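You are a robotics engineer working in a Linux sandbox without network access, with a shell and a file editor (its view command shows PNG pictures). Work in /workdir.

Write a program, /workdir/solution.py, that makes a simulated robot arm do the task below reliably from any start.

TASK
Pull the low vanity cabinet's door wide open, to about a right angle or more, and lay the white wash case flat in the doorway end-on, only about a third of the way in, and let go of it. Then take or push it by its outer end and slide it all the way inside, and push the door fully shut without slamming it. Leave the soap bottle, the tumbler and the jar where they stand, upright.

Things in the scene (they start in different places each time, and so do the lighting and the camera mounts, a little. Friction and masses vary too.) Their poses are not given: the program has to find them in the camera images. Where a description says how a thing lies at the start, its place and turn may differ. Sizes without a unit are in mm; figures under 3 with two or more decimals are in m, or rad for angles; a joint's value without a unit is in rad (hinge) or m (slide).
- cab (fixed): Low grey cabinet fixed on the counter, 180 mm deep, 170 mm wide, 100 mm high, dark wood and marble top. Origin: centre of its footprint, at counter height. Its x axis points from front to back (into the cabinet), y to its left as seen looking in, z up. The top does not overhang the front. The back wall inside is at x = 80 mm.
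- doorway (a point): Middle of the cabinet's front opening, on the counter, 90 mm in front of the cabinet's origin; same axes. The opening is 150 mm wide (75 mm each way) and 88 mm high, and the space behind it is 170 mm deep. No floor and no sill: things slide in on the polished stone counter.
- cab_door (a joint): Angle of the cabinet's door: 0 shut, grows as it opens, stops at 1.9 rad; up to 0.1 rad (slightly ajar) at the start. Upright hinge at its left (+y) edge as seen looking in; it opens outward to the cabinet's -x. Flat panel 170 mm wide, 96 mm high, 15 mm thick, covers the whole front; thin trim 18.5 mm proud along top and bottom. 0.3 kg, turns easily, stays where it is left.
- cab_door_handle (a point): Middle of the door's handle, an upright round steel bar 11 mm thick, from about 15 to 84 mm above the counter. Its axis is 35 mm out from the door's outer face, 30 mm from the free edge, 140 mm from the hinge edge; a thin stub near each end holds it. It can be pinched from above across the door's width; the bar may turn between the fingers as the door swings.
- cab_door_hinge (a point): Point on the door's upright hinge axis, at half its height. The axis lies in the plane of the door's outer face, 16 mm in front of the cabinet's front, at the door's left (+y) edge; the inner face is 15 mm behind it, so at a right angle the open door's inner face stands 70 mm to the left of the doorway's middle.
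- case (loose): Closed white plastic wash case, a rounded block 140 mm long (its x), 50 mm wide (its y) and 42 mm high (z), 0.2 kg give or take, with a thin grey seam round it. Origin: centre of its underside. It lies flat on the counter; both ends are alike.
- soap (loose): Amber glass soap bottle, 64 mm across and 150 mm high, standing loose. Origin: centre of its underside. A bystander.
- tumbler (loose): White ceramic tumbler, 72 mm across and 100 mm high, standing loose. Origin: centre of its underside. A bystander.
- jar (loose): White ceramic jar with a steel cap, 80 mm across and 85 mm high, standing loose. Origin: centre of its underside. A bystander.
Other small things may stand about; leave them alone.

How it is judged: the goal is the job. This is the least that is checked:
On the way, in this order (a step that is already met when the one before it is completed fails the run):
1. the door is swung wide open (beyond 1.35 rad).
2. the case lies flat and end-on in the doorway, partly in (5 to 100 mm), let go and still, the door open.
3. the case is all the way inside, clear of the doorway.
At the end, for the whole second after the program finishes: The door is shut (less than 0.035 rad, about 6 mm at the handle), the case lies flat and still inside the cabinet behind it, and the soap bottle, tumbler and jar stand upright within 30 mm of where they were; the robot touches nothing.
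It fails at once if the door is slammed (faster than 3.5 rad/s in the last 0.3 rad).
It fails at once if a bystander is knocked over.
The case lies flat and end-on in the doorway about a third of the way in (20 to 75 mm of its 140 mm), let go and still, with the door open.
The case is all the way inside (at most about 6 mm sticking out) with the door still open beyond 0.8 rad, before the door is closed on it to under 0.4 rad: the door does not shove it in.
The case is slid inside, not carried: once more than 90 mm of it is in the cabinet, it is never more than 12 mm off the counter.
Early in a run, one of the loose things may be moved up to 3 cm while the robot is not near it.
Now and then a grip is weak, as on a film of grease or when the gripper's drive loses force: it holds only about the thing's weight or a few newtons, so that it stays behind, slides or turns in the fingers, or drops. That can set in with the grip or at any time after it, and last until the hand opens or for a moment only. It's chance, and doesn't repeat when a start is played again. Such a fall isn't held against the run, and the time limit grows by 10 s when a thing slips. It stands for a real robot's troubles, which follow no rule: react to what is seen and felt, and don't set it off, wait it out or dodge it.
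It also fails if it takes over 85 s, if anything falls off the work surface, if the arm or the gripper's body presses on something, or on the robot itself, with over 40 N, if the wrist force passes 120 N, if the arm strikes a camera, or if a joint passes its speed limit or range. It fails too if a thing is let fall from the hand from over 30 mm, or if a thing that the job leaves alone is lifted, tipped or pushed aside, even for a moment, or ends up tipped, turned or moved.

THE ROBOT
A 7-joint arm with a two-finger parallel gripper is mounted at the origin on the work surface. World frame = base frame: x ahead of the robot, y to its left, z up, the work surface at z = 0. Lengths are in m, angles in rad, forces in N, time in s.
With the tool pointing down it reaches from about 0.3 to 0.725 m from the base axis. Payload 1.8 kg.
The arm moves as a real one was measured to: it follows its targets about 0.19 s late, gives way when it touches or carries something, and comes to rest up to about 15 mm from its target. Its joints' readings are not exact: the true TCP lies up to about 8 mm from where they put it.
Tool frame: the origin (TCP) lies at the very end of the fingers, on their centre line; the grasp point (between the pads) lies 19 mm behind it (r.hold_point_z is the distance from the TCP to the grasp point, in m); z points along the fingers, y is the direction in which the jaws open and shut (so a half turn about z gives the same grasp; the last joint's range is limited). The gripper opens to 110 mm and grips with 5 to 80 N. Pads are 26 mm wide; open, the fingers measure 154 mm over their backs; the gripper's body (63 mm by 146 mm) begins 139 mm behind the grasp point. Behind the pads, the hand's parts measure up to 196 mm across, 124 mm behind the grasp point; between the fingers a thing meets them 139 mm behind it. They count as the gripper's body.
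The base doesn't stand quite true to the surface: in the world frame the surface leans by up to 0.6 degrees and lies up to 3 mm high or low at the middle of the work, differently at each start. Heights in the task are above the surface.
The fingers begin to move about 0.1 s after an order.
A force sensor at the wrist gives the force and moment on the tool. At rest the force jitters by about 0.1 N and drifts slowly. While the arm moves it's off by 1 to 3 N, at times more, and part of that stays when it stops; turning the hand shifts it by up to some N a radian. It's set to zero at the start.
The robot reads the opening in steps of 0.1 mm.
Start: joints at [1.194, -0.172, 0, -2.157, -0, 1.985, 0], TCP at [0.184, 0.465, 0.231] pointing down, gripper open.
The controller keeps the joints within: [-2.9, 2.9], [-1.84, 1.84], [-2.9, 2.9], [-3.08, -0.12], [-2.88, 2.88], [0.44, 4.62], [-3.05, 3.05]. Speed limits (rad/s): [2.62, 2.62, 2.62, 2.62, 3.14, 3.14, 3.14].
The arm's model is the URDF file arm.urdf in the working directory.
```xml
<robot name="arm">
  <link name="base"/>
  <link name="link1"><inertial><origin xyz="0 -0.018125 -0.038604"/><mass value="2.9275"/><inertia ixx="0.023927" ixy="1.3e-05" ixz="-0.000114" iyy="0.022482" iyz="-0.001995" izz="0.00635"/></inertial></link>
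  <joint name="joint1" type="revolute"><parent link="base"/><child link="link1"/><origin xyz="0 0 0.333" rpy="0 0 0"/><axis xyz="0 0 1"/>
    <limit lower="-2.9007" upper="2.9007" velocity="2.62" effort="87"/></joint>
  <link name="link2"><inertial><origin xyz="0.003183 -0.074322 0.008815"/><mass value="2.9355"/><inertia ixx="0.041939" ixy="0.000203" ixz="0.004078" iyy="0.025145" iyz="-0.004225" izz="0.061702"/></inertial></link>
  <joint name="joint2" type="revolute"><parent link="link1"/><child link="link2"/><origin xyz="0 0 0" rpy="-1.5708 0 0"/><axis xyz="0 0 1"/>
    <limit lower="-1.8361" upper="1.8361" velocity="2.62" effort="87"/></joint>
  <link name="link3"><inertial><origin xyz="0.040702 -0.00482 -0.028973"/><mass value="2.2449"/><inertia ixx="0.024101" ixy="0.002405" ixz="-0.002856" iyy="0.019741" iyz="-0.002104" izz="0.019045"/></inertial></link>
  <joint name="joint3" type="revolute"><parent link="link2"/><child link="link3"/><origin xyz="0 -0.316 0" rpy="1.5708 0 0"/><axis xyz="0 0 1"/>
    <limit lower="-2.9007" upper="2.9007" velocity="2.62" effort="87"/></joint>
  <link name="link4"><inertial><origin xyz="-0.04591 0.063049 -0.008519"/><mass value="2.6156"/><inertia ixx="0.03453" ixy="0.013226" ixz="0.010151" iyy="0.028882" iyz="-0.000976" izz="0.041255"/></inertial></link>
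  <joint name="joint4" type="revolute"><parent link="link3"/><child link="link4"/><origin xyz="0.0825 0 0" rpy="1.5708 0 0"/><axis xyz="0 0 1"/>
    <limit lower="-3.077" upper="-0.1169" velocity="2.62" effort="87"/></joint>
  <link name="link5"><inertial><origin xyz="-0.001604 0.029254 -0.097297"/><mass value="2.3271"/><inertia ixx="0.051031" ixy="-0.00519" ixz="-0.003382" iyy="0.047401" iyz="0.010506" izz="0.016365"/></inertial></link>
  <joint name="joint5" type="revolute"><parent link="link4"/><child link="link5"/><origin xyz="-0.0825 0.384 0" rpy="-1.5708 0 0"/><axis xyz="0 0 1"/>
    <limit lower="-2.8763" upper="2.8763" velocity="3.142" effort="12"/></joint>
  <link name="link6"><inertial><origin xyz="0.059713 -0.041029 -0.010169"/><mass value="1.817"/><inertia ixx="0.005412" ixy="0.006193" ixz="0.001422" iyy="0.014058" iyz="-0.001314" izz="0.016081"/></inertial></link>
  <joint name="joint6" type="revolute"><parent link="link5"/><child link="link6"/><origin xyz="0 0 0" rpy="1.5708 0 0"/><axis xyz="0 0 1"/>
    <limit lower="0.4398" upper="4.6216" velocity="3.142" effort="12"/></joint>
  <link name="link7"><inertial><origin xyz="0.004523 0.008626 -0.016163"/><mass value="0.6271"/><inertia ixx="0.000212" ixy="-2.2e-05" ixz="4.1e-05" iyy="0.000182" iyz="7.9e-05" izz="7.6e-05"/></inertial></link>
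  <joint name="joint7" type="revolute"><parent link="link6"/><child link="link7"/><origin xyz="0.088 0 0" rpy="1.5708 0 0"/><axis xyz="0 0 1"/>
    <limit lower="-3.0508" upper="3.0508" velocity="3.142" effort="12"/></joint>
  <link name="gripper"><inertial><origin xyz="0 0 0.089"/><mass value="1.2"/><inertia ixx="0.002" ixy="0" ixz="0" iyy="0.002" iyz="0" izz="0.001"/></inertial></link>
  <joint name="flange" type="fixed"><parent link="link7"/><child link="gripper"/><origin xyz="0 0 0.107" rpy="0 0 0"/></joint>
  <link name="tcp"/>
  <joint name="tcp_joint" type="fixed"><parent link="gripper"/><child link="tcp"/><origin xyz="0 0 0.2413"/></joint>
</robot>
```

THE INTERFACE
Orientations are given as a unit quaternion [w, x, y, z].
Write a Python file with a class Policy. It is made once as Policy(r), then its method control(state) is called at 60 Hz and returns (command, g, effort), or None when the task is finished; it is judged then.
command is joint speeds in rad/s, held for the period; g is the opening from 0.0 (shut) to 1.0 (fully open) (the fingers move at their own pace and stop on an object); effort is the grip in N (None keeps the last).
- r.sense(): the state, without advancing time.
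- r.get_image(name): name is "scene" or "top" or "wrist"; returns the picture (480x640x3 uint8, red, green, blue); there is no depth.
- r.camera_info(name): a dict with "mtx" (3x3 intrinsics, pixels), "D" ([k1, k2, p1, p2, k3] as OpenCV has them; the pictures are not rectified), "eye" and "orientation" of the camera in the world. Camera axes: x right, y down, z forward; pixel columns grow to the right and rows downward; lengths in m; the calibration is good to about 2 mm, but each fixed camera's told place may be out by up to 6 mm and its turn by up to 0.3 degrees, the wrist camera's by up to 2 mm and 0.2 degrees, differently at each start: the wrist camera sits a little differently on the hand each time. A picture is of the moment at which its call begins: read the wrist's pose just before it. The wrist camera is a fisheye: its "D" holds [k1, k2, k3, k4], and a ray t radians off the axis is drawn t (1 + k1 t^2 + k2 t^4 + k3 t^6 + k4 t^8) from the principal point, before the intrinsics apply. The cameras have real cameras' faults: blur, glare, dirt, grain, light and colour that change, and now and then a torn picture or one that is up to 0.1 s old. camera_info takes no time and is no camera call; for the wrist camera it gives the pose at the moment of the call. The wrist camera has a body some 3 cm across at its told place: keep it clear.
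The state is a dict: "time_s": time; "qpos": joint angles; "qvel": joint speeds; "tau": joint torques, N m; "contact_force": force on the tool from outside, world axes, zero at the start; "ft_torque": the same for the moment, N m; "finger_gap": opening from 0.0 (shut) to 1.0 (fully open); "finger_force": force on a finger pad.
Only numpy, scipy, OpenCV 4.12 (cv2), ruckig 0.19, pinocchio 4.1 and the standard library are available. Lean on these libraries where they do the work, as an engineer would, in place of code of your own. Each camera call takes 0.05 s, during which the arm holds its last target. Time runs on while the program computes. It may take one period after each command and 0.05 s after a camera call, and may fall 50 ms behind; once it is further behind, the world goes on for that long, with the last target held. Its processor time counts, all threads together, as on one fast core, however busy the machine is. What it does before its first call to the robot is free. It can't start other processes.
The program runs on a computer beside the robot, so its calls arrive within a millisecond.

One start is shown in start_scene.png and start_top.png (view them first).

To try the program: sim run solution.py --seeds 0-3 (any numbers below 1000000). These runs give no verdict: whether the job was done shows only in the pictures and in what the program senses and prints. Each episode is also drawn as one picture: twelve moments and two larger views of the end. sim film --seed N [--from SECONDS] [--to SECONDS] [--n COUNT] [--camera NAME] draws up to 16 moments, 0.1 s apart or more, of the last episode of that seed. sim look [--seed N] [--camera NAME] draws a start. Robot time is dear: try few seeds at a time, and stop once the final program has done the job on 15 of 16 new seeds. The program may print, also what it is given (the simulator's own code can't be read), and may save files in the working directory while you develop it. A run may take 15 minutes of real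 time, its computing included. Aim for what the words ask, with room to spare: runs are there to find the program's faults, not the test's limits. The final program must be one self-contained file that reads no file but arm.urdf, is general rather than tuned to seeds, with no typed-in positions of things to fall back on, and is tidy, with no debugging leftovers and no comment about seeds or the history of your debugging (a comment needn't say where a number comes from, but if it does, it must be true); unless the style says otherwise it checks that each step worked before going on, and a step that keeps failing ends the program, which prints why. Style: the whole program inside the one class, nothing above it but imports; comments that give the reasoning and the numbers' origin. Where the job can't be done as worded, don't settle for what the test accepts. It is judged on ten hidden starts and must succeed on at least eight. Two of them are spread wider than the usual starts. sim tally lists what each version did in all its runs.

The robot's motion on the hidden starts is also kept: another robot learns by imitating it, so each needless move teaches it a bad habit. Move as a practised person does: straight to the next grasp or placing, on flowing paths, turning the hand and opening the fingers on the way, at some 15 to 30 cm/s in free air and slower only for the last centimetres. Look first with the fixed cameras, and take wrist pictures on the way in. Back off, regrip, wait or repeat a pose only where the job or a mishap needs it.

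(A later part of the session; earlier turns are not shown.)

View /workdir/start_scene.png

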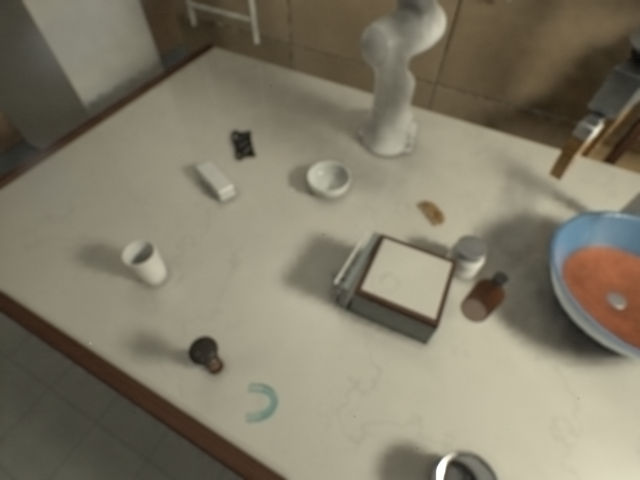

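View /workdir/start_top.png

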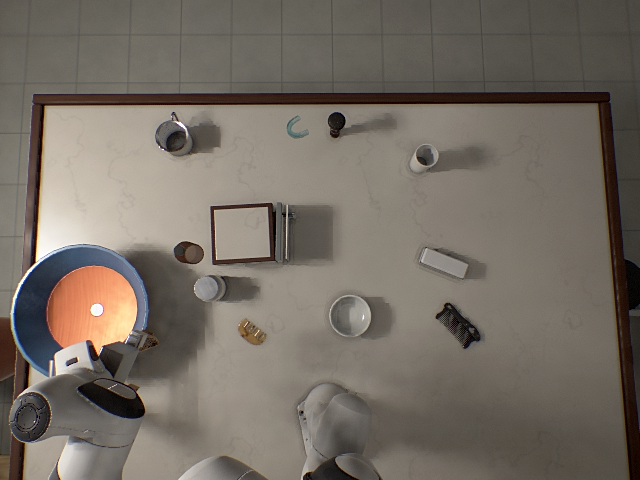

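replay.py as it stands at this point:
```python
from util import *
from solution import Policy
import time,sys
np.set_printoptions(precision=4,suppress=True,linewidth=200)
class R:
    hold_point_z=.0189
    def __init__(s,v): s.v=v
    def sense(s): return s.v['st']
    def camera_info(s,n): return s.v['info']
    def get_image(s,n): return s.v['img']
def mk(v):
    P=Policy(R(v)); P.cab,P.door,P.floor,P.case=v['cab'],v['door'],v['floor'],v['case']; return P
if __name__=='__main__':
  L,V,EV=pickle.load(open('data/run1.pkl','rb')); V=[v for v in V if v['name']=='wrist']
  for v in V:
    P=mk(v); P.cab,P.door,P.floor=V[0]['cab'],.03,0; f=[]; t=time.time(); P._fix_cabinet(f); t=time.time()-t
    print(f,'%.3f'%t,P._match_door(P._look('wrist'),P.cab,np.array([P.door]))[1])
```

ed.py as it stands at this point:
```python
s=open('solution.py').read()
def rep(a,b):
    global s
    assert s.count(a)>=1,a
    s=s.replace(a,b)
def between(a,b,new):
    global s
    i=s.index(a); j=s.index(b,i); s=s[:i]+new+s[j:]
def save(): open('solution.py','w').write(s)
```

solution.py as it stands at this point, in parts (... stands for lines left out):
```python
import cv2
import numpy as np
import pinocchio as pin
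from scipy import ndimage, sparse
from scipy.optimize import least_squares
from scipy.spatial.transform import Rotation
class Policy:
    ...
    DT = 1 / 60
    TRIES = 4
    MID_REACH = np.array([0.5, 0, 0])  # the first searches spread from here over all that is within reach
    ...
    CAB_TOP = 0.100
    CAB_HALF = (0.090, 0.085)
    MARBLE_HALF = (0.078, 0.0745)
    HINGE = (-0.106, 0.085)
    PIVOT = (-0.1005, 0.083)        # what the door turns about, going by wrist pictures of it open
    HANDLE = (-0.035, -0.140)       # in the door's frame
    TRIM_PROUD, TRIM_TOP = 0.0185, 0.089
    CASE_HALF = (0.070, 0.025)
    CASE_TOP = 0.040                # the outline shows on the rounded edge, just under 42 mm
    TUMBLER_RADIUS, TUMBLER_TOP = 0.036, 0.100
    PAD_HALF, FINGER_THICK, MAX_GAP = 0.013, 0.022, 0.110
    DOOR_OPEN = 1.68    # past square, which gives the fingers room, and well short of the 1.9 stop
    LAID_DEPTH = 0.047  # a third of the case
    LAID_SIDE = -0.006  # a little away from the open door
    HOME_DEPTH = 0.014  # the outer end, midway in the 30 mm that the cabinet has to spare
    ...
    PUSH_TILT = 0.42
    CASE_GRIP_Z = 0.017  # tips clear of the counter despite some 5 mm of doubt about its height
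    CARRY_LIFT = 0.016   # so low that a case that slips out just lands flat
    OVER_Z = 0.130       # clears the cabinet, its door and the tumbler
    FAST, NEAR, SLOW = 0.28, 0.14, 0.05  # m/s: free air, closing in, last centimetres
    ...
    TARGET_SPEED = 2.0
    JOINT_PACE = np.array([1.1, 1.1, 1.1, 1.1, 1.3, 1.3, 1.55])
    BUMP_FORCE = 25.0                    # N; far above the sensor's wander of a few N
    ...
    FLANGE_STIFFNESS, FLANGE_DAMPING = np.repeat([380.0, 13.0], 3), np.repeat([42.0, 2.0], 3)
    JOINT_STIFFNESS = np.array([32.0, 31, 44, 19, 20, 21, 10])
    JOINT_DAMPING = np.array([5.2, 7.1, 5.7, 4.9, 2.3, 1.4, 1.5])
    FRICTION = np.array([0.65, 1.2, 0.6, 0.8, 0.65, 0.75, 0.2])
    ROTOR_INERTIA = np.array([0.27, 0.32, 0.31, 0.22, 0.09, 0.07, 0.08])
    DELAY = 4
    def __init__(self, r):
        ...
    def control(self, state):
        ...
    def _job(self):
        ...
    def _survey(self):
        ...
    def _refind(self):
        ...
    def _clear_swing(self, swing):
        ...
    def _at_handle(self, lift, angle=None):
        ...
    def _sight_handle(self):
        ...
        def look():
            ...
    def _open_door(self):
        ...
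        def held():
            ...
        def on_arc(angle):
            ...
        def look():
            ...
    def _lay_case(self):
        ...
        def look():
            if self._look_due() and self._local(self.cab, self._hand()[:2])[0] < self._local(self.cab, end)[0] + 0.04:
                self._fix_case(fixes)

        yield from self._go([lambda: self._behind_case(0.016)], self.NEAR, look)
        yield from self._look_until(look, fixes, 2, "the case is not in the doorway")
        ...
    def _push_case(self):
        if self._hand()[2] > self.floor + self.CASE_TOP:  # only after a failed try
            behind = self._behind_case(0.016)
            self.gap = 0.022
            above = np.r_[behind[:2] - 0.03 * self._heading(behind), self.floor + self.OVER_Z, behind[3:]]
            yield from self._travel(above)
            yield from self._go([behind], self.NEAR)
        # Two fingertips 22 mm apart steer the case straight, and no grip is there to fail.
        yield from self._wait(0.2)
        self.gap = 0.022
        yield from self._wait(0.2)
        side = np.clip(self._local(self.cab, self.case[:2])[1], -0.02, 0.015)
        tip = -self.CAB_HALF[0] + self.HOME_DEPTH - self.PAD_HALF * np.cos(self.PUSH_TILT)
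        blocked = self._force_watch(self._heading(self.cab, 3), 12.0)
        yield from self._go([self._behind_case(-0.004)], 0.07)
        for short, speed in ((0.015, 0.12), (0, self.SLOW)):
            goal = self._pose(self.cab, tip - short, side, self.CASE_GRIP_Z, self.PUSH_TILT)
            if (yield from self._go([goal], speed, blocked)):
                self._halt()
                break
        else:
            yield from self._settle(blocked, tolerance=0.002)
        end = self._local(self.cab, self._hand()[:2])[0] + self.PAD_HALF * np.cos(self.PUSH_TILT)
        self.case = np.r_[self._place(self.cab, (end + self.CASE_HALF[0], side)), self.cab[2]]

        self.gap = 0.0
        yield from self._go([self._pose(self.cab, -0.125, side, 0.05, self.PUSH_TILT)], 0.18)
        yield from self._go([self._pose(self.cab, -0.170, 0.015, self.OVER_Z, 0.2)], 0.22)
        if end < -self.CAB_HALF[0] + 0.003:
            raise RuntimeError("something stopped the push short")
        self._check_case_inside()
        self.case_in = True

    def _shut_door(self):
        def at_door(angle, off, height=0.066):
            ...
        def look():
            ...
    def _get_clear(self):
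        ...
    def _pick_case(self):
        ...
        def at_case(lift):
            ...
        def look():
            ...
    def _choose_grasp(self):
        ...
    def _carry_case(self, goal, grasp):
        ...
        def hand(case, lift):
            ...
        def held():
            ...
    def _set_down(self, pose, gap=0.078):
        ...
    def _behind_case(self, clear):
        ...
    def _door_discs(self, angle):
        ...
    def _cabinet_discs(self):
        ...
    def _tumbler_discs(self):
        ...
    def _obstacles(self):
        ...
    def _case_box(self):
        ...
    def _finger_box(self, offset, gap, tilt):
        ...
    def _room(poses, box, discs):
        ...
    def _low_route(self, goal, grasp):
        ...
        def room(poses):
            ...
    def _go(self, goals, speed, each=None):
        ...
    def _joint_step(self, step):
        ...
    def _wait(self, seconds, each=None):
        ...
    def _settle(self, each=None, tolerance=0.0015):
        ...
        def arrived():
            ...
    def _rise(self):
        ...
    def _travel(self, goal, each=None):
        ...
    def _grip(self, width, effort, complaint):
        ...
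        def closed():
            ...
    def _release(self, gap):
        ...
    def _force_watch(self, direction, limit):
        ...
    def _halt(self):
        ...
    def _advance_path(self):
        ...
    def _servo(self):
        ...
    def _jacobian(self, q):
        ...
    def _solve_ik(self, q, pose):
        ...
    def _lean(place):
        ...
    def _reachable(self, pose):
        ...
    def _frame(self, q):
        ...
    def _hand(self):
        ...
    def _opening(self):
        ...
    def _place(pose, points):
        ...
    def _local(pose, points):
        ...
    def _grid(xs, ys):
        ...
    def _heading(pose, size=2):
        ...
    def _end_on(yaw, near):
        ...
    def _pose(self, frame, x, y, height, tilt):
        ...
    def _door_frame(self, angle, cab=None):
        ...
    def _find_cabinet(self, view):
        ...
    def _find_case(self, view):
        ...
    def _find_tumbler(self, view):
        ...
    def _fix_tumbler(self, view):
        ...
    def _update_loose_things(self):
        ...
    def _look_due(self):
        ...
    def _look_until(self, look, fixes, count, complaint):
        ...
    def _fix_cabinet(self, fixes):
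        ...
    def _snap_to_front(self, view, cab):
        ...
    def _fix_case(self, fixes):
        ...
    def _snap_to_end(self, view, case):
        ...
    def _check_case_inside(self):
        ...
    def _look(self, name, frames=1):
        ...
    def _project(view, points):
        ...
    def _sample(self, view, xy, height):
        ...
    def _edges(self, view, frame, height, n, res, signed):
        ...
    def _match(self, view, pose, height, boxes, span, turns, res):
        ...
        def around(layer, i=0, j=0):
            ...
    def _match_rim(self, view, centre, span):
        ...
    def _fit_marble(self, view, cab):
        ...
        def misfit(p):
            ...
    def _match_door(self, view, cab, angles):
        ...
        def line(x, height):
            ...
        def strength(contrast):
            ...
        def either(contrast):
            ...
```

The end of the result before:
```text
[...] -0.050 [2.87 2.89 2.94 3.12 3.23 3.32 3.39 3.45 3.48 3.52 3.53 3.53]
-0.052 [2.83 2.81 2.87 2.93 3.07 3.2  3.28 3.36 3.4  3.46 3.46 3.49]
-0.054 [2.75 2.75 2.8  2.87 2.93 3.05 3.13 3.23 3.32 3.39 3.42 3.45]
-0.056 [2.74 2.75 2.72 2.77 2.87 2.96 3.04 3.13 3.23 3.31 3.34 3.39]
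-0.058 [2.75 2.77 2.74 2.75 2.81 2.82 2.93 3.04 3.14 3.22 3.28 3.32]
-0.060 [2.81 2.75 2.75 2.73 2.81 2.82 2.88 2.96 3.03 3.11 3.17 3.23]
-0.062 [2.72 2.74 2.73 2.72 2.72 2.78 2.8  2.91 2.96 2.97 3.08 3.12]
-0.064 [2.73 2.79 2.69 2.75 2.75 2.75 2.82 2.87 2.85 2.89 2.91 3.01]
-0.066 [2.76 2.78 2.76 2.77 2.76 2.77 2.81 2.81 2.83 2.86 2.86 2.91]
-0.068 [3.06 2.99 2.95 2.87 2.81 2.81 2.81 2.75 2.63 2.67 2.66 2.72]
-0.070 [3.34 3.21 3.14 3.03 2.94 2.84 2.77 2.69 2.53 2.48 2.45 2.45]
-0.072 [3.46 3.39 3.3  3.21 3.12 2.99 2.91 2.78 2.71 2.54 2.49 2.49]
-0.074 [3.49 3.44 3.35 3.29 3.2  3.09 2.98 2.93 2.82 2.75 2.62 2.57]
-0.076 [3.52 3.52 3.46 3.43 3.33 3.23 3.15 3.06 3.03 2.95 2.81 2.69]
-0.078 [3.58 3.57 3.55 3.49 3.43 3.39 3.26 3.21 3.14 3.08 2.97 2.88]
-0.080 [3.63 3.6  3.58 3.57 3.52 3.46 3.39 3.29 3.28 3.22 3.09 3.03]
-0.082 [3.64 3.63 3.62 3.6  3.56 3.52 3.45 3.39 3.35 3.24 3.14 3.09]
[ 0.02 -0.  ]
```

```bash
cd /workdir && python3 - <<'E'
from replay import *
D=pickle.load(open('data/dw.pkl','rb'))
cv2.imwrite('m.png',np.hstack([D[2][1]['img'],D[3][1]['img']])[...,::-1]); print(D[2][0])
E
```

View /workdir/m.png

```text
data/run1.pkl
```

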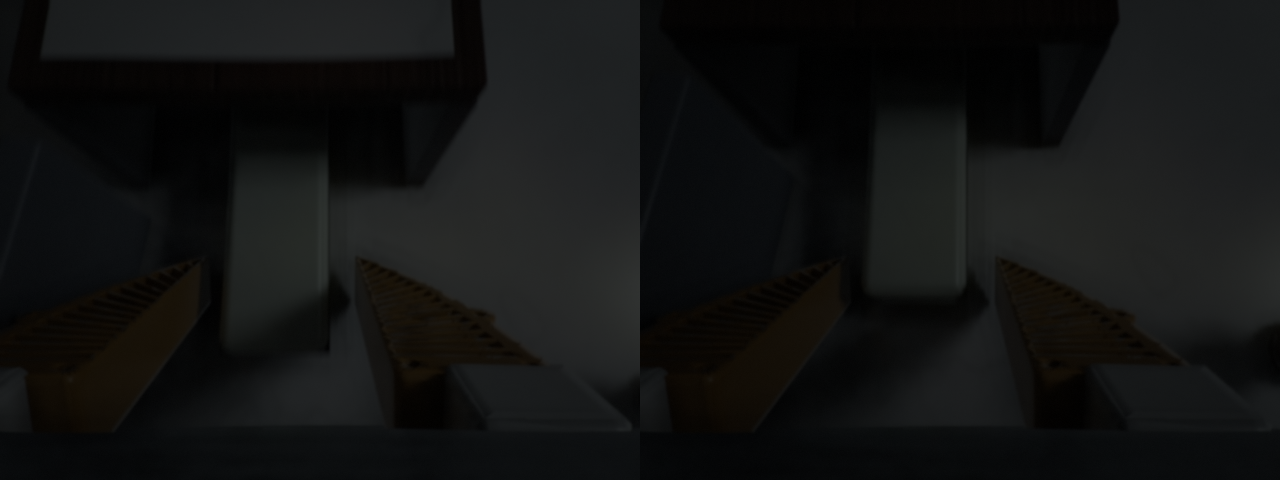

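```bash
cd /workdir && cat > e12.py <<'E'
from ed import *
rep("""self._local(self.cab, end)[0] + 0.04:
                self._fix_case(fixes)
""","""self._local(self.cab, end)[0] + 0.04:
                self._fix_case(fixes)
                # A finger's shadow can spoil a fix, but hardly so that it agrees with the plan.
                self.case = min(fixes, key=lambda fix: np.linalg.norm(fix[:2] - goal[:2]), default=self.case)
""")
between("        if self._hand()[2] > self.floor + self.CASE_TOP:  # only","        # Two fingertips","""        behind = self._behind_case(0.016)
        if self._hand()[2] > self.floor + self.CASE_TOP:  # only after a failed try
            self.gap = 0.022
            above = np.r_[behind[:2] - 0.03 * self._heading(behind), self.floor + self.OVER_Z, behind[3:]]
            yield from self._travel(above)
        yield from self._go([behind], self.NEAR)
""")
save()
E
python3 e12.py; sim run solution.py --seeds 104-107
```

```text
seed 104: ran (22.15 s, 0.28 s of it while the program computed)
  peaks (forces smoothed over 0.04 s; joint_speed as a share of its limit): {'wrist_N': 8.29, 'joint_speed': 0.51}
  printed:
    Done: the case is inside and the door is shut.
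seed 105: ran (22.23 s, 0.3 s of it while the program computed)
  peaks (forces smoothed over 0.04 s; joint_speed as a share of its limit): {'wrist_N': 7.1, 'joint_speed': 0.51}
  printed:
    Done: the case is inside and the door is shut.
seed 106: ran (21.4 s, 0.28 s of it while the program computed)
  peaks (forces smoothed over 0.04 s; joint_speed as a share of its limit): {'wrist_N': 6.94, 'joint_speed': 0.55}
  printed:
    Done: the case is inside and the door is shut.
seed 107: ran (26.75 s, 0.28 s of it while the program computed)
  peaks (forces smoothed over 0.04 s; joint_speed as a share of its limit): {'wrist_N': 6.27, 'joint_speed': 0.43}
  printed:
    10.7 s, laying the case in the doorway: the case slipped out
    Done: the case is inside and the door is shut.
seed 104 drawn, picture: /workdir/pics/film_57_104.png
seed 105 drawn, picture: /workdir/pics/film_57_105.png
seed 106 drawn, picture: /workdir/pics/film_57_106.png
seed 107 drawn, picture: /workdir/pics/film_57_107.png
4 run
```

View /workdir/pics/film_57_107.png

```bash
cd /workdir && sim film --seed 107 --from 9.5 --to 21.5 --n 16 --camera wrist; sim film --seed 106 --from 12 --to 18 --n 16 --camera wrist; python3 -c "
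import cv2,numpy as np
cv2.imwrite('m.png',np.vstack([cv2.resize(cv2.imread(f'pics/film_57_{s}.png'),None,fx=.6,fy=.6,interpolation=cv2.INTER_AREA) for s in (104,105,106)]))"
```

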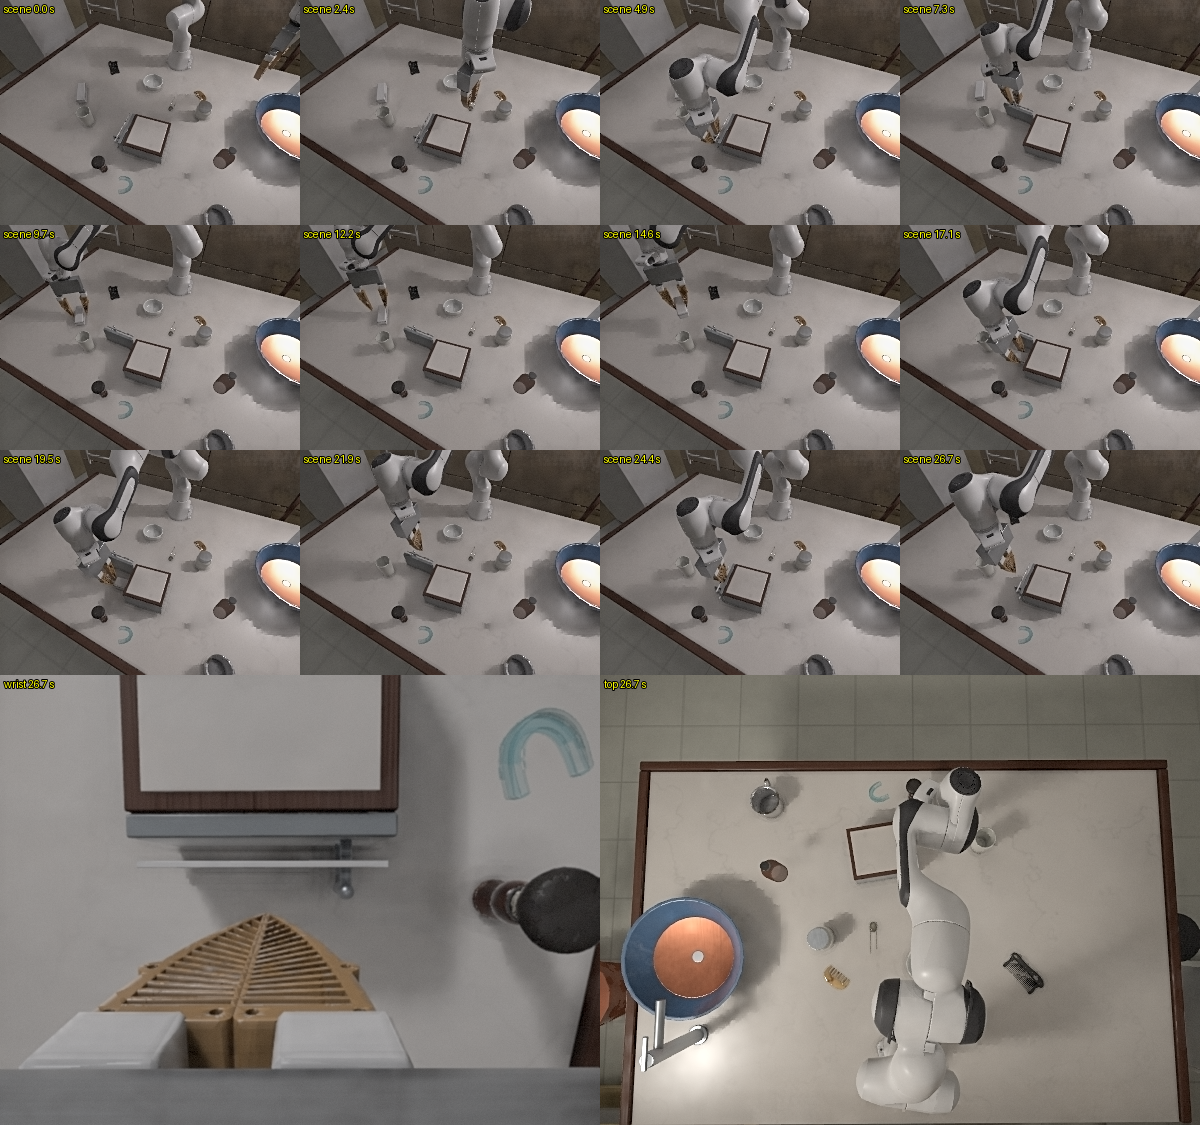

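```text
picture: /workdir/pics/part_6_107.png
picture: /workdir/pics/part_7_106.png
```

View /workdir/pics/part_6_107.png

View /workdir/pics/part_7_106.png

View /workdir/m.png

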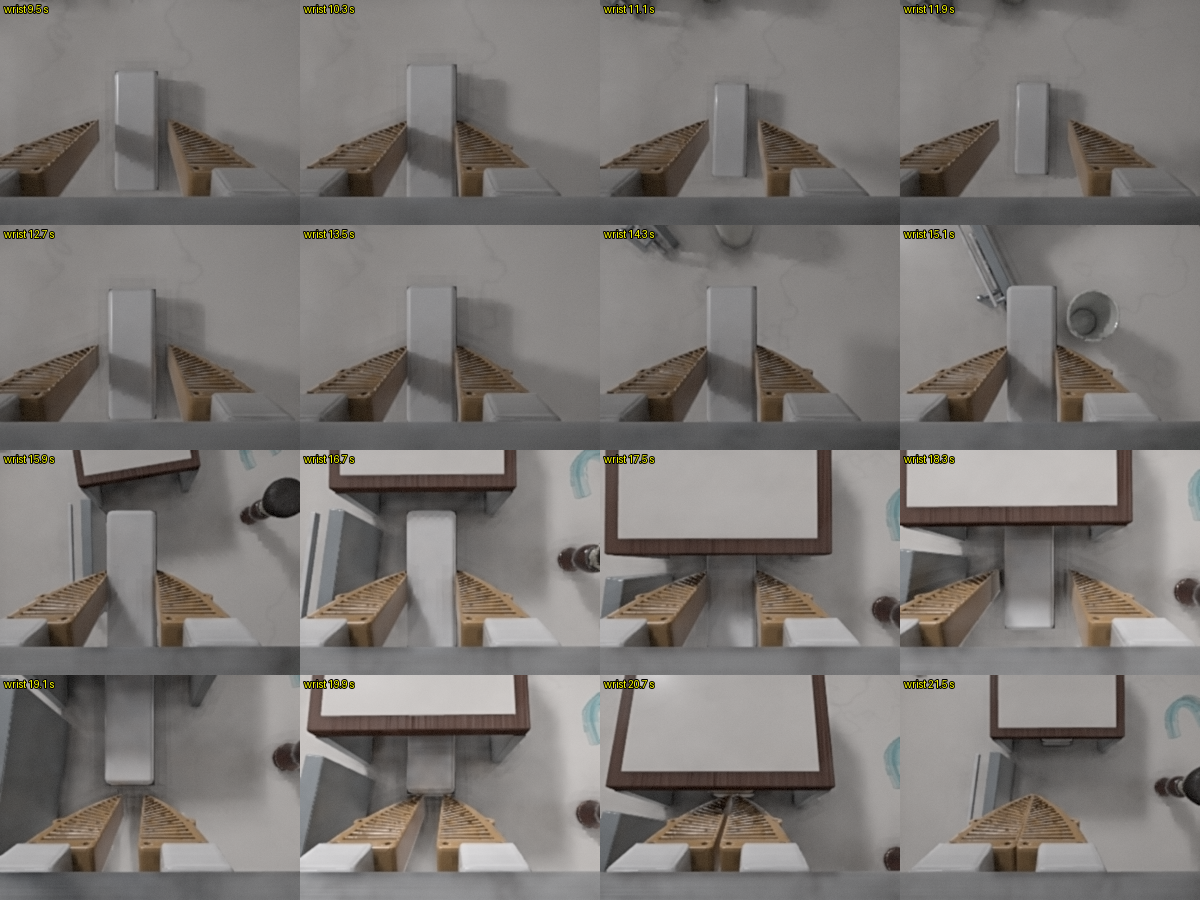

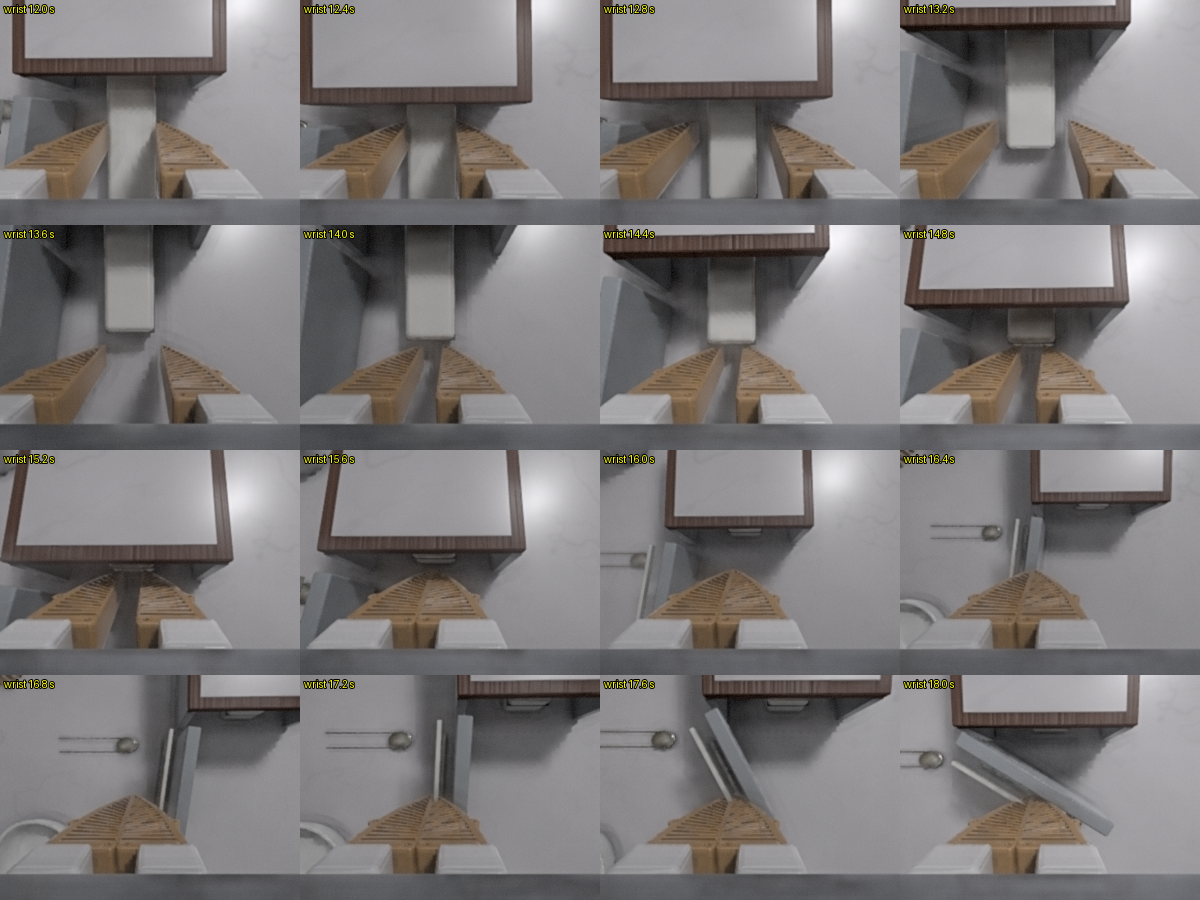

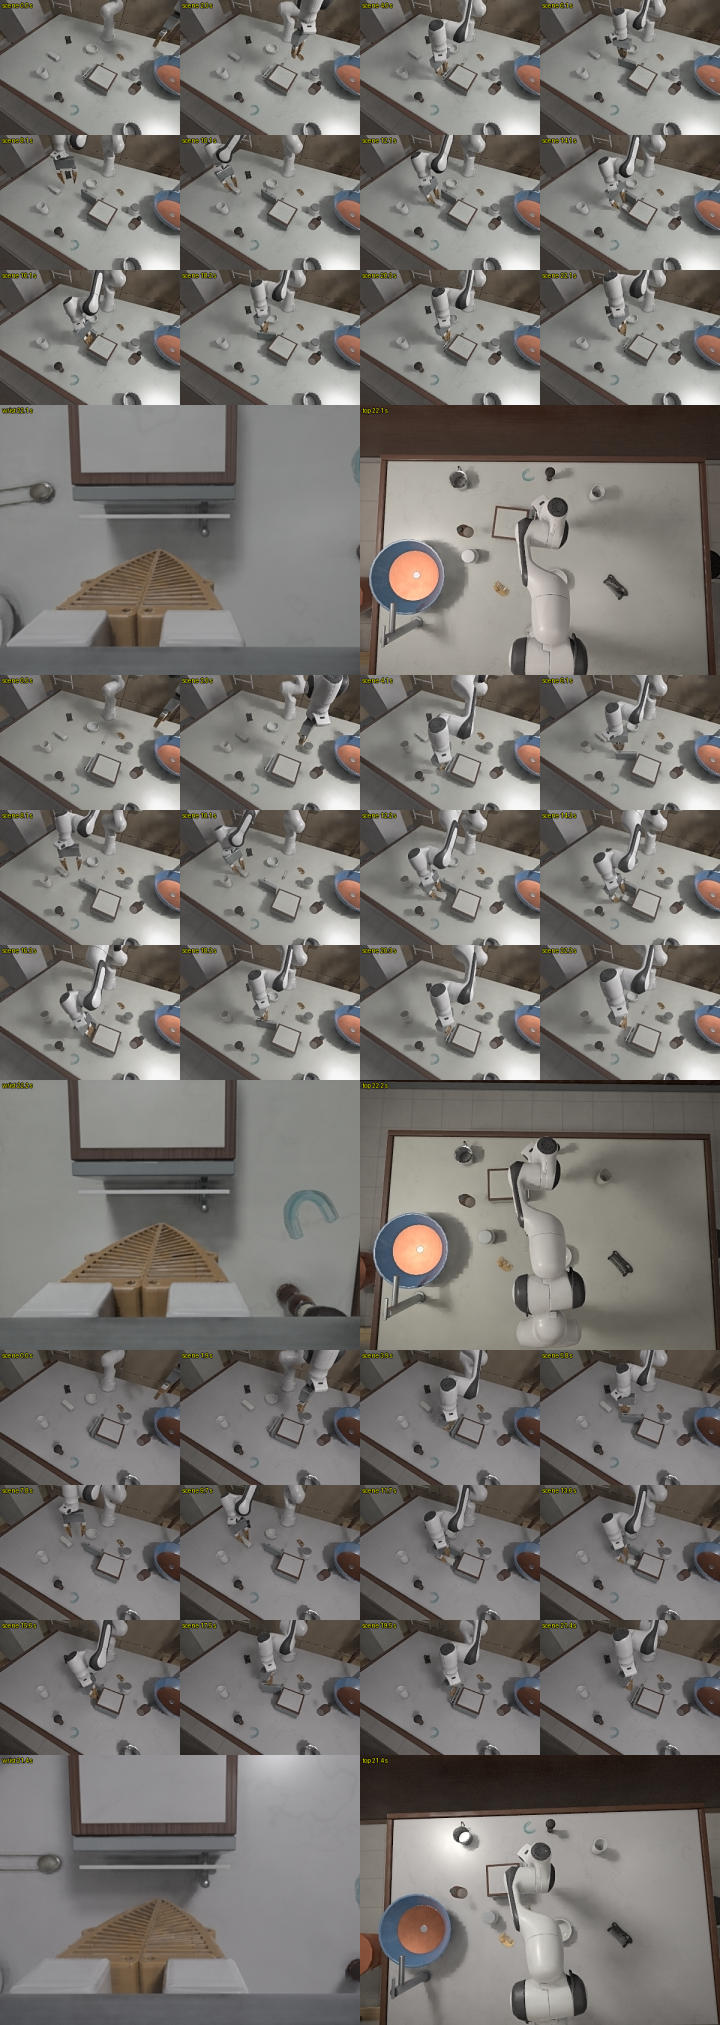

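```bash
cd /workdir && sim run solution.py --seeds 108-113 | sed 's/ (forces smoothed.*limit)//'
```

```text
seed 108: ran (21.87 s, 0.27 s of it while the program computed)
  peaks: {'wrist_N': 6.62, 'joint_speed': 0.53}
  printed:
    Done: the case is inside and the door is shut.
seed 109: ran (22.27 s, 0.25 s of it while the program computed)
  peaks: {'wrist_N': 7.3, 'joint_speed': 0.55}
  printed:
    Done: the case is inside and the door is shut.
seed 110: ran (22.09 s, 0.26 s of it while the program computed)
  peaks: {'wrist_N': 6.76, 'joint_speed': 0.47}
  printed:
    Done: the case is inside and the door is shut.
seed 111: ran (22.62 s, 0.27 s of it while the program computed)
  peaks: {'wrist_N': 5.99, 'joint_speed': 0.42}
  printed:
    Done: the case is inside and the door is shut.
seed 112: ran (21.94 s, 0.23 s of it while the program computed)
  peaks: {'wrist_N': 6.95, 'joint_speed': 0.52}
  printed:
    Done: the case is inside and the door is shut.
seed 113: ran (22.57 s, 0.23 s of it while the program computed)
  peaks: {'wrist_N': 7.87, 'joint_speed': 0.52}
  printed:
    Done: the case is inside and the door is shut.
seed 108 drawn, picture: /workdir/pics/film_63_108.png
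seed 109 drawn, picture: /workdir/pics/film_63_109.png
seed 110 drawn, picture: /workdir/pics/film_63_110.png
seed 111 drawn, picture: /workdir/pics/film_63_111.png
seed 112 drawn, picture: /workdir/pics/film_63_112.png
seed 113 drawn, picture: /workdir/pics/film_63_113.png
6 run
```

```bash
cd /workdir && cat > cmp.py <<'E'
import cv2,numpy as np,sys,glob
rows=[]
for s in sys.argv[1:]:
    f=max(glob.glob(f'pics/film_*_{s}.png'),key=lambda p:int(p.split('_')[1])); im=cv2.imread(f)
    a,b=im[:225,:300],im[450:675,900:1200]
    ga,gb=(cv2.GaussianBlur(cv2.cvtColor(x,6),(3,3),0).astype(np.float32) for x in (a,b))
    ga,gb=(np.clip(128+200*(np.log(g+10)-cv2.GaussianBlur(np.log(g+10),(0,0),8)),0,255) for g in (ga,gb))
    d=np.dstack([gb,gb,ga]).astype(np.uint8)
    w=cv2.resize(im[675:,:600],(480,360),interpolation=cv2.INTER_AREA); cv2.putText(w,s,(5,350),0,.8,(0,255,255),2)
    rows.append(np.hstack([cv2.resize(d,(480,360),interpolation=cv2.INTER_CUBIC),w]))
while len(rows)%2: rows.append(rows[0]*0)
cv2.imwrite('m.png',np.vstack([np.hstack(rows[i:i+2]) for i in range(0,len(rows),2)]))
E
python3 cmp.py 104 105 106 107 108 109 110 111 112 113
```

View /workdir/m.png

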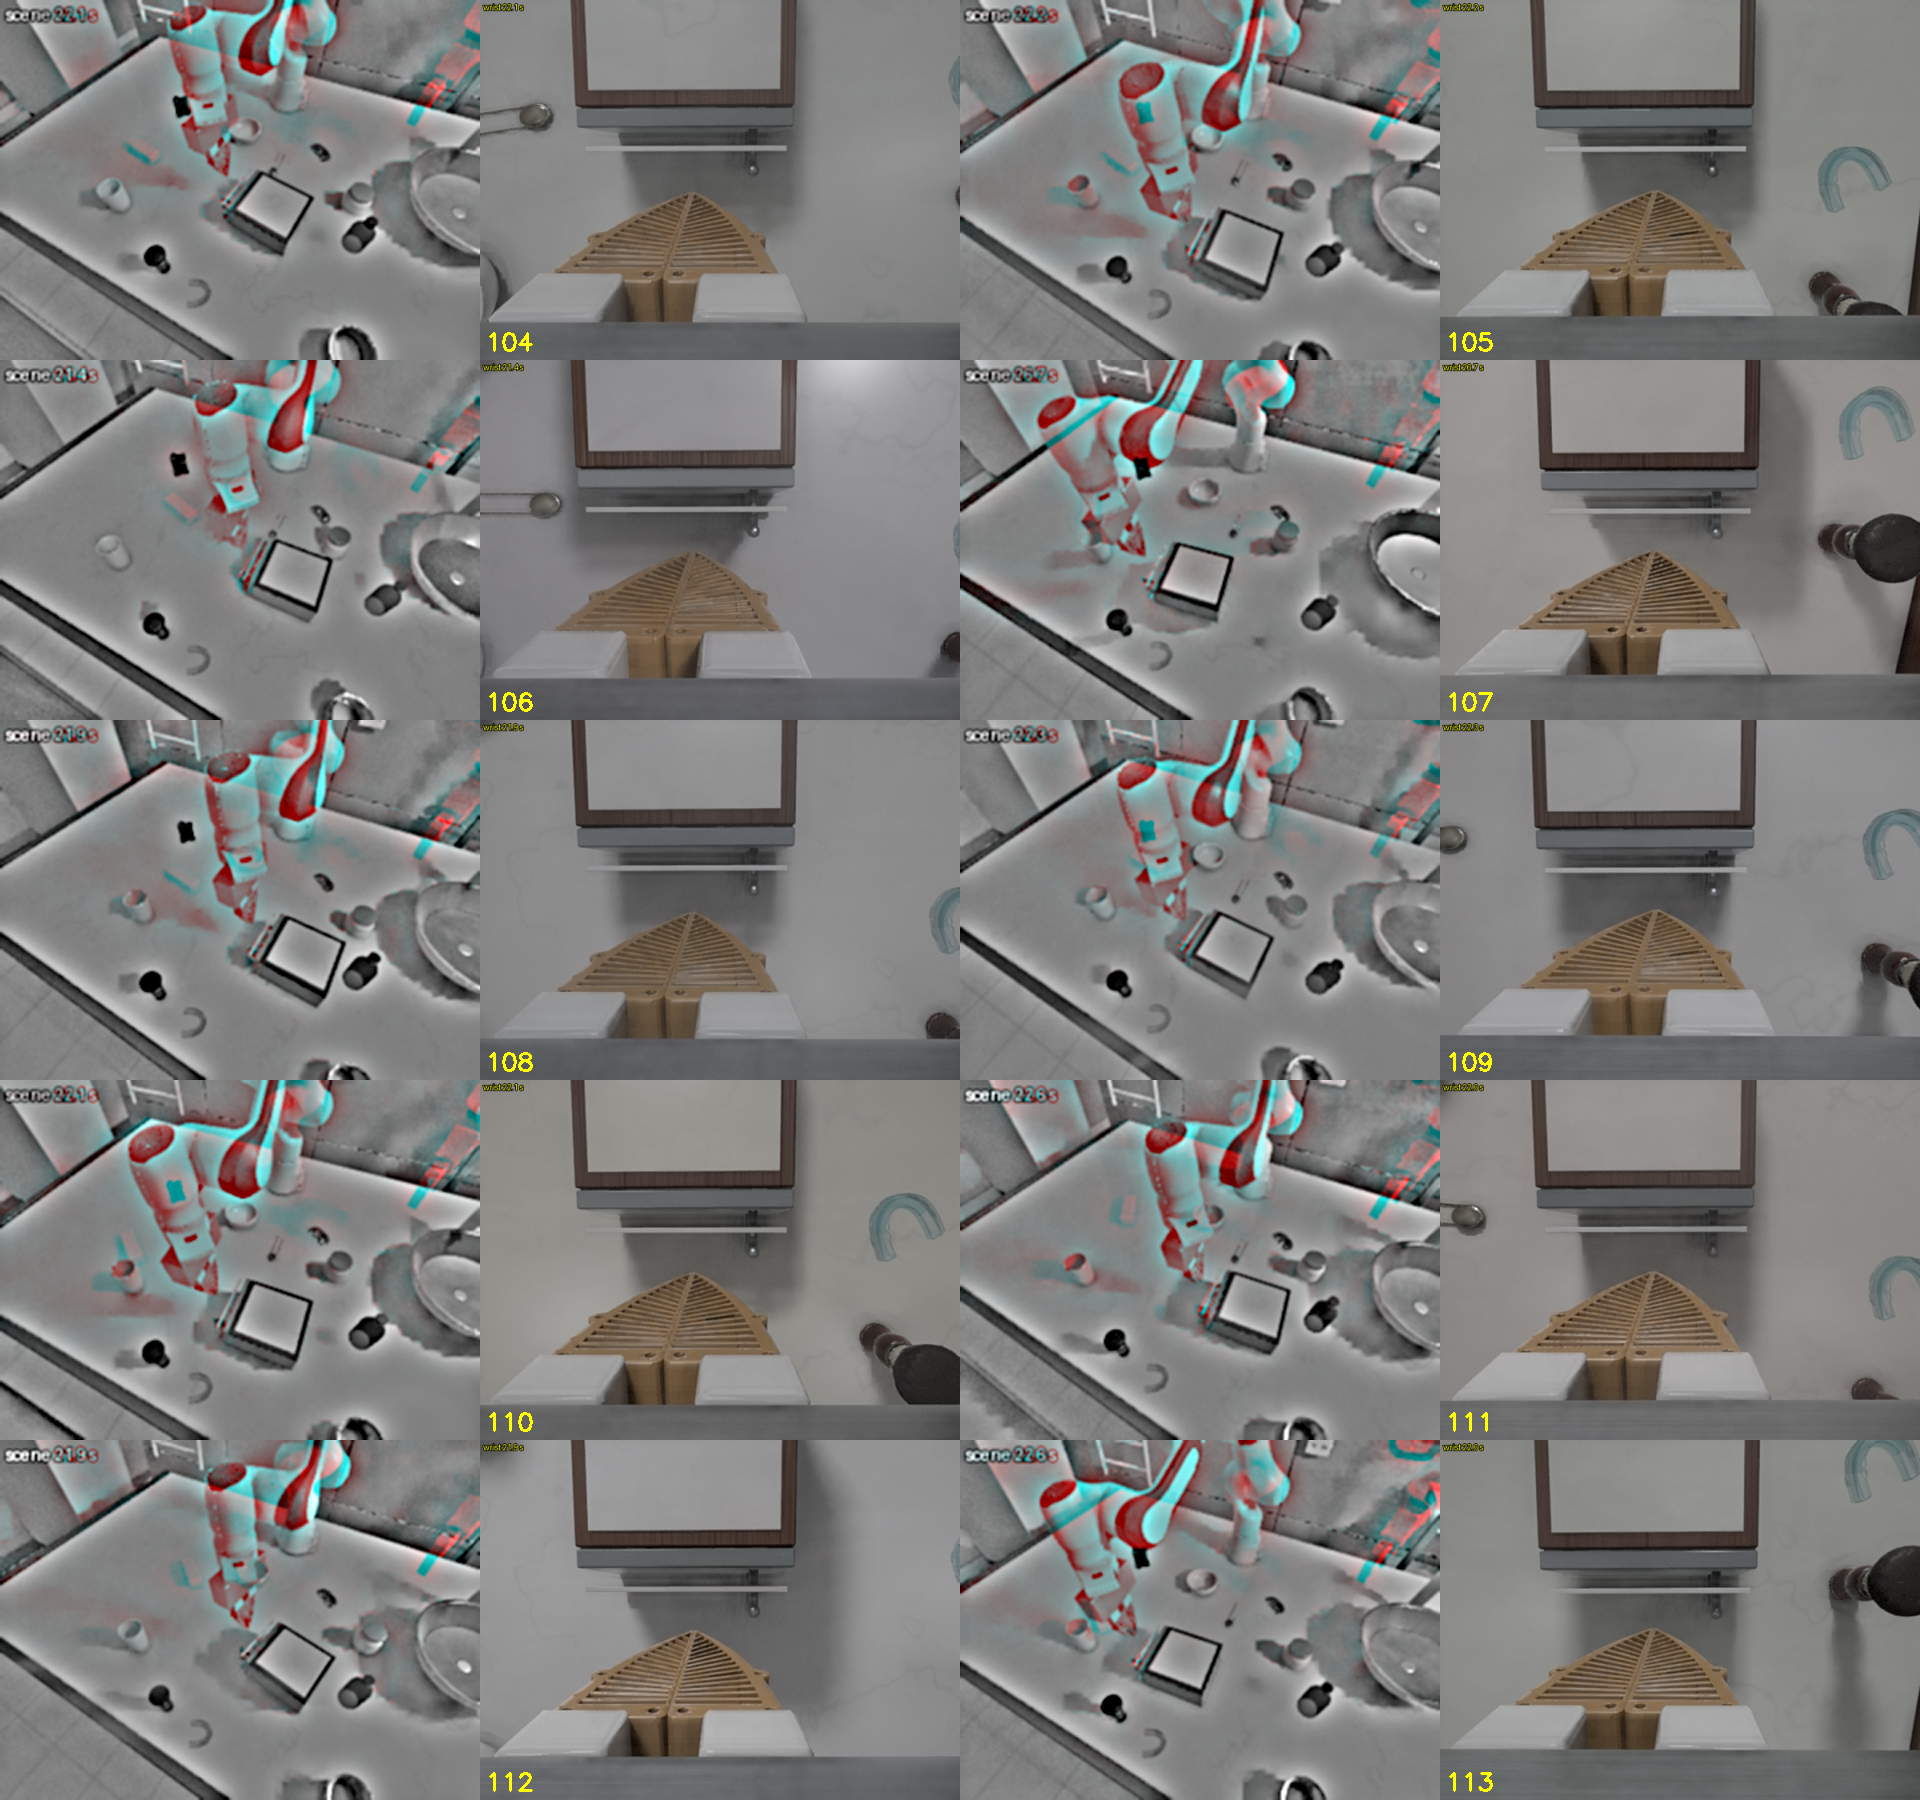

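```bash
cd /workdir && sim run solution.py --seeds 114-119 | sed 's/ (forces smoothed.*limit)//' && python3 cmp.py 114 115 116 117 118 119
```

View /workdir/m.png

```text
seed 114: ran (22.81 s, 0.26 s of it while the program computed)
  peaks: {'wrist_N': 6.24, 'joint_speed': 0.51}
  printed:
    Done: the case is inside and the door is shut.
seed 115: ran (22.3 s, 0.27 s of it while the program computed)
  peaks: {'wrist_N': 6.14, 'joint_speed': 0.44}
  printed:
    Done: the case is inside and the door is shut.
seed 116: ran (22.31 s, 0.26 s of it while the program computed)
  peaks: {'wrist_N': 7.17, 'joint_speed': 0.51}
  printed:
    Done: the case is inside and the door is shut.
seed 117: ran (21.57 s, 0.26 s of it while the program computed)
  peaks: {'wrist_N': 7.07, 'joint_speed': 0.51}
  printed:
    Done: the case is inside and the door is shut.
seed 118: ran (22.34 s, 0.23 s of it while the program computed)
  peaks: {'wrist_N': 6.72, 'joint_speed': 0.55}
  printed:
    Done: the case is inside and the door is shut.
seed 119: ran (21.69 s, 0.24 s of it while the program computed)
  peaks: {'wrist_N': 6.82, 'joint_speed': 0.51}
  printed:
    Done: the case is inside and the door is shut.
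seed 114 drawn, picture: /workdir/pics/film_69_114.png
seed 115 drawn, picture: /workdir/pics/film_69_115.png
seed 116 drawn, picture: /workdir/pics/film_69_116.png
seed 117 drawn, picture: /workdir/pics/film_69_117.png
seed 118 drawn, picture: /workdir/pics/film_69_118.png
seed 119 drawn, picture: /workdir/pics/film_69_119.png
6 run
```

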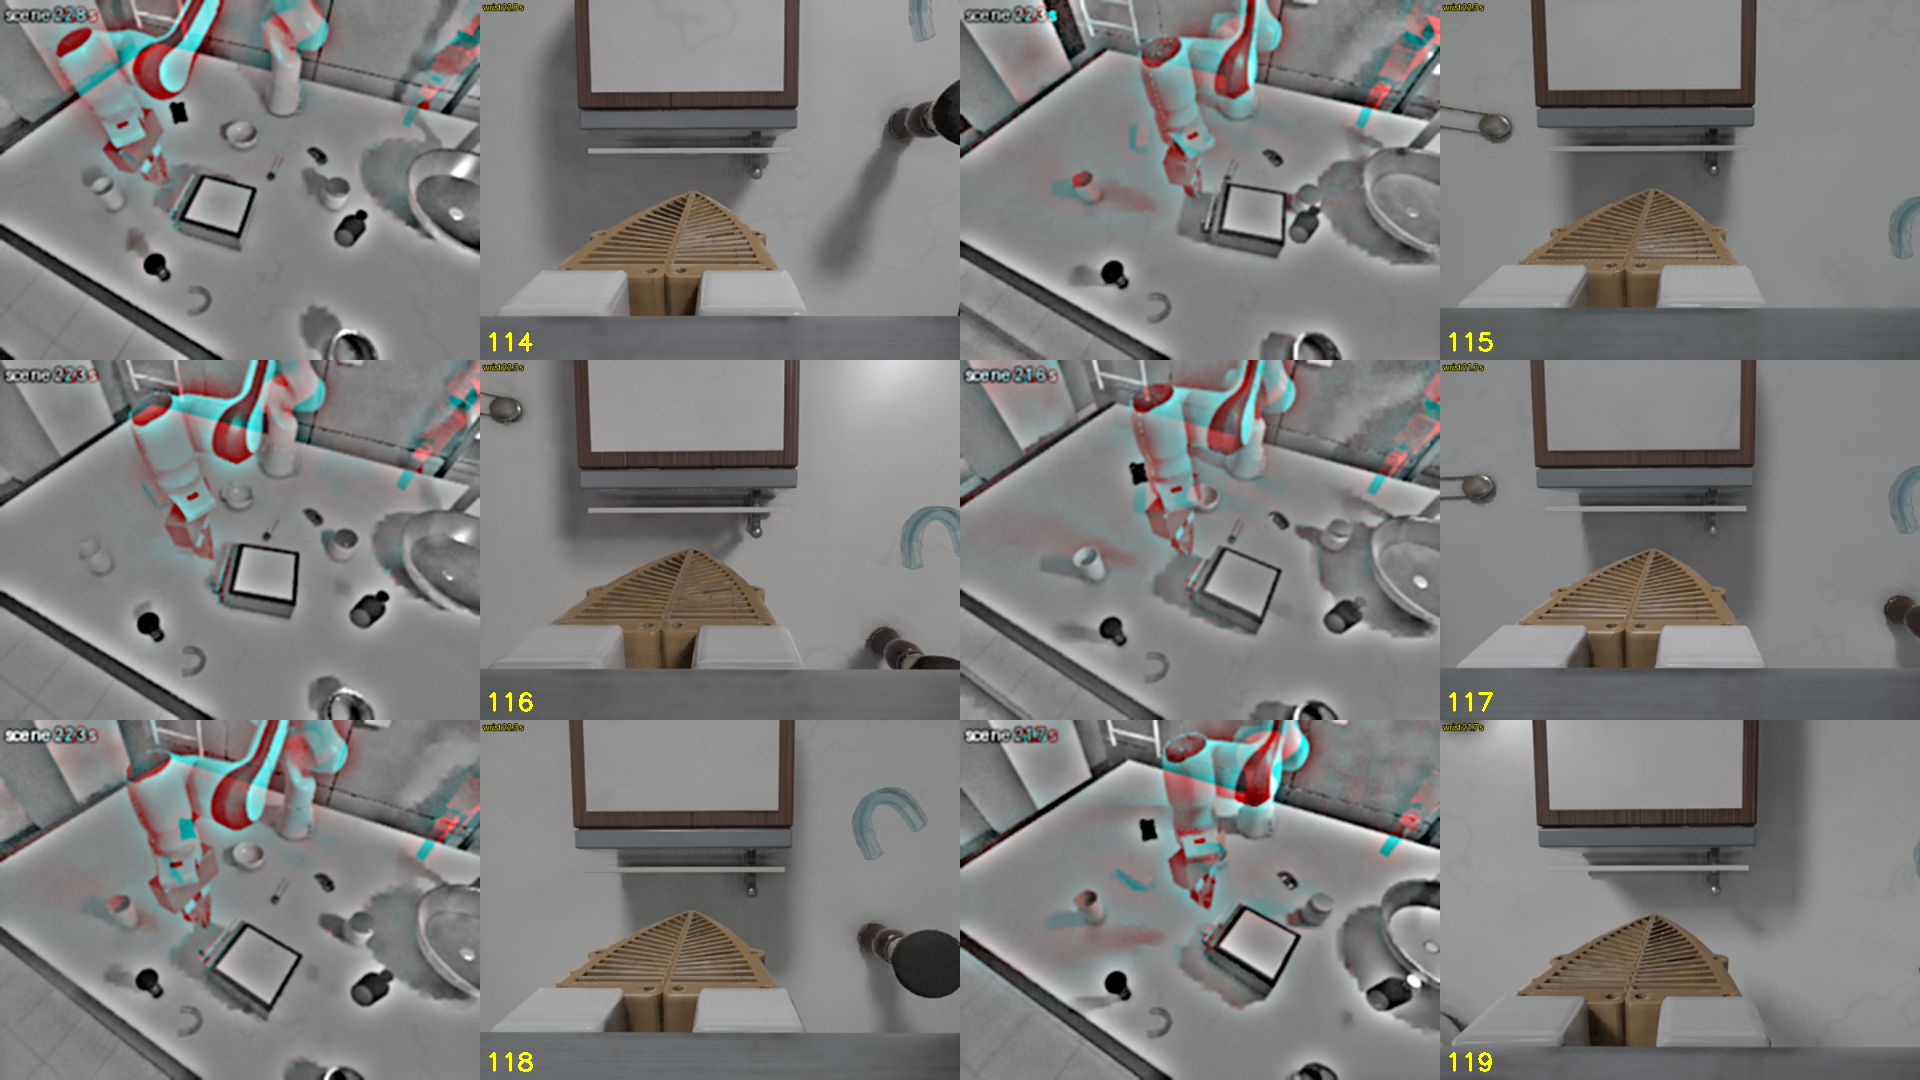

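```bash
cd /workdir && sim tally | tail -25; grep -nE "seed|dbg|pickle|open\(" solution.py; awk 'length>120' solution.py; wc -l solution.py; python3 -m pyflakes solution.py 2>&1 | head
```

```text
versions 1-3: 25 runs
version 4, dev.py: 1 runs, on seeds 1; peak wrist force 15 N, highest fall 0 mm, largest shift of a thing to be left alone 0 mm
version 5, dev.py: 1 runs, on seeds 1; peak wrist force 5 N, highest fall 0 mm, largest shift of a thing to be left alone 0 mm
version 6, dev.py: 2 runs, on seeds 0,22; peak wrist force 33 N, highest fall 1 mm, largest shift of a thing to be left alone 74 mm
version 7, dev.py: 2 runs, on seeds 11,22; peak wrist force 30 N, highest fall 0 mm, largest shift of a thing to be left alone 0 mm
version 8, dev.py: 1 runs, on seeds 11; peak wrist force 16 N, highest fall 0 mm, largest shift of a thing to be left alone 0 mm
version 9, dev.py: 6 runs, on seeds 2-7; peak wrist force 26 N, highest fall 0 mm, largest shift of a thing to be left alone 258 mm
version 10, dev.py: 8 runs, on seeds 3,6,8-10,12-14; peak wrist force 7 N, highest fall 0 mm, largest shift of a thing to be left alone 0 mm
version 11, dev.py: 1 runs, on seeds 3; peak wrist force 8 N, highest fall 0 mm, largest shift of a thing to be left alone 0 mm
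version 12, dev.py: 1 runs, on seeds 15; peak wrist force 11 N, highest fall 4 mm, largest shift of a thing to be left alone 0 mm
version 13, solution.py: 4 runs, on seeds 100-103; peak wrist force 10 N, highest fall 0 mm, largest shift of a thing to be left alone 0 mm
version 14, dev.py: 1 runs, on seeds 102; peak wrist force 7 N, highest fall 0 mm, largest shift of a thing to be left alone 0 mm
version 15, solution.py as it stands: 16 runs, on seeds 104-119; peak wrist force 8 N, highest fall 2 mm, largest shift of a thing to be left alone 0 mm
1049 solution.py
```

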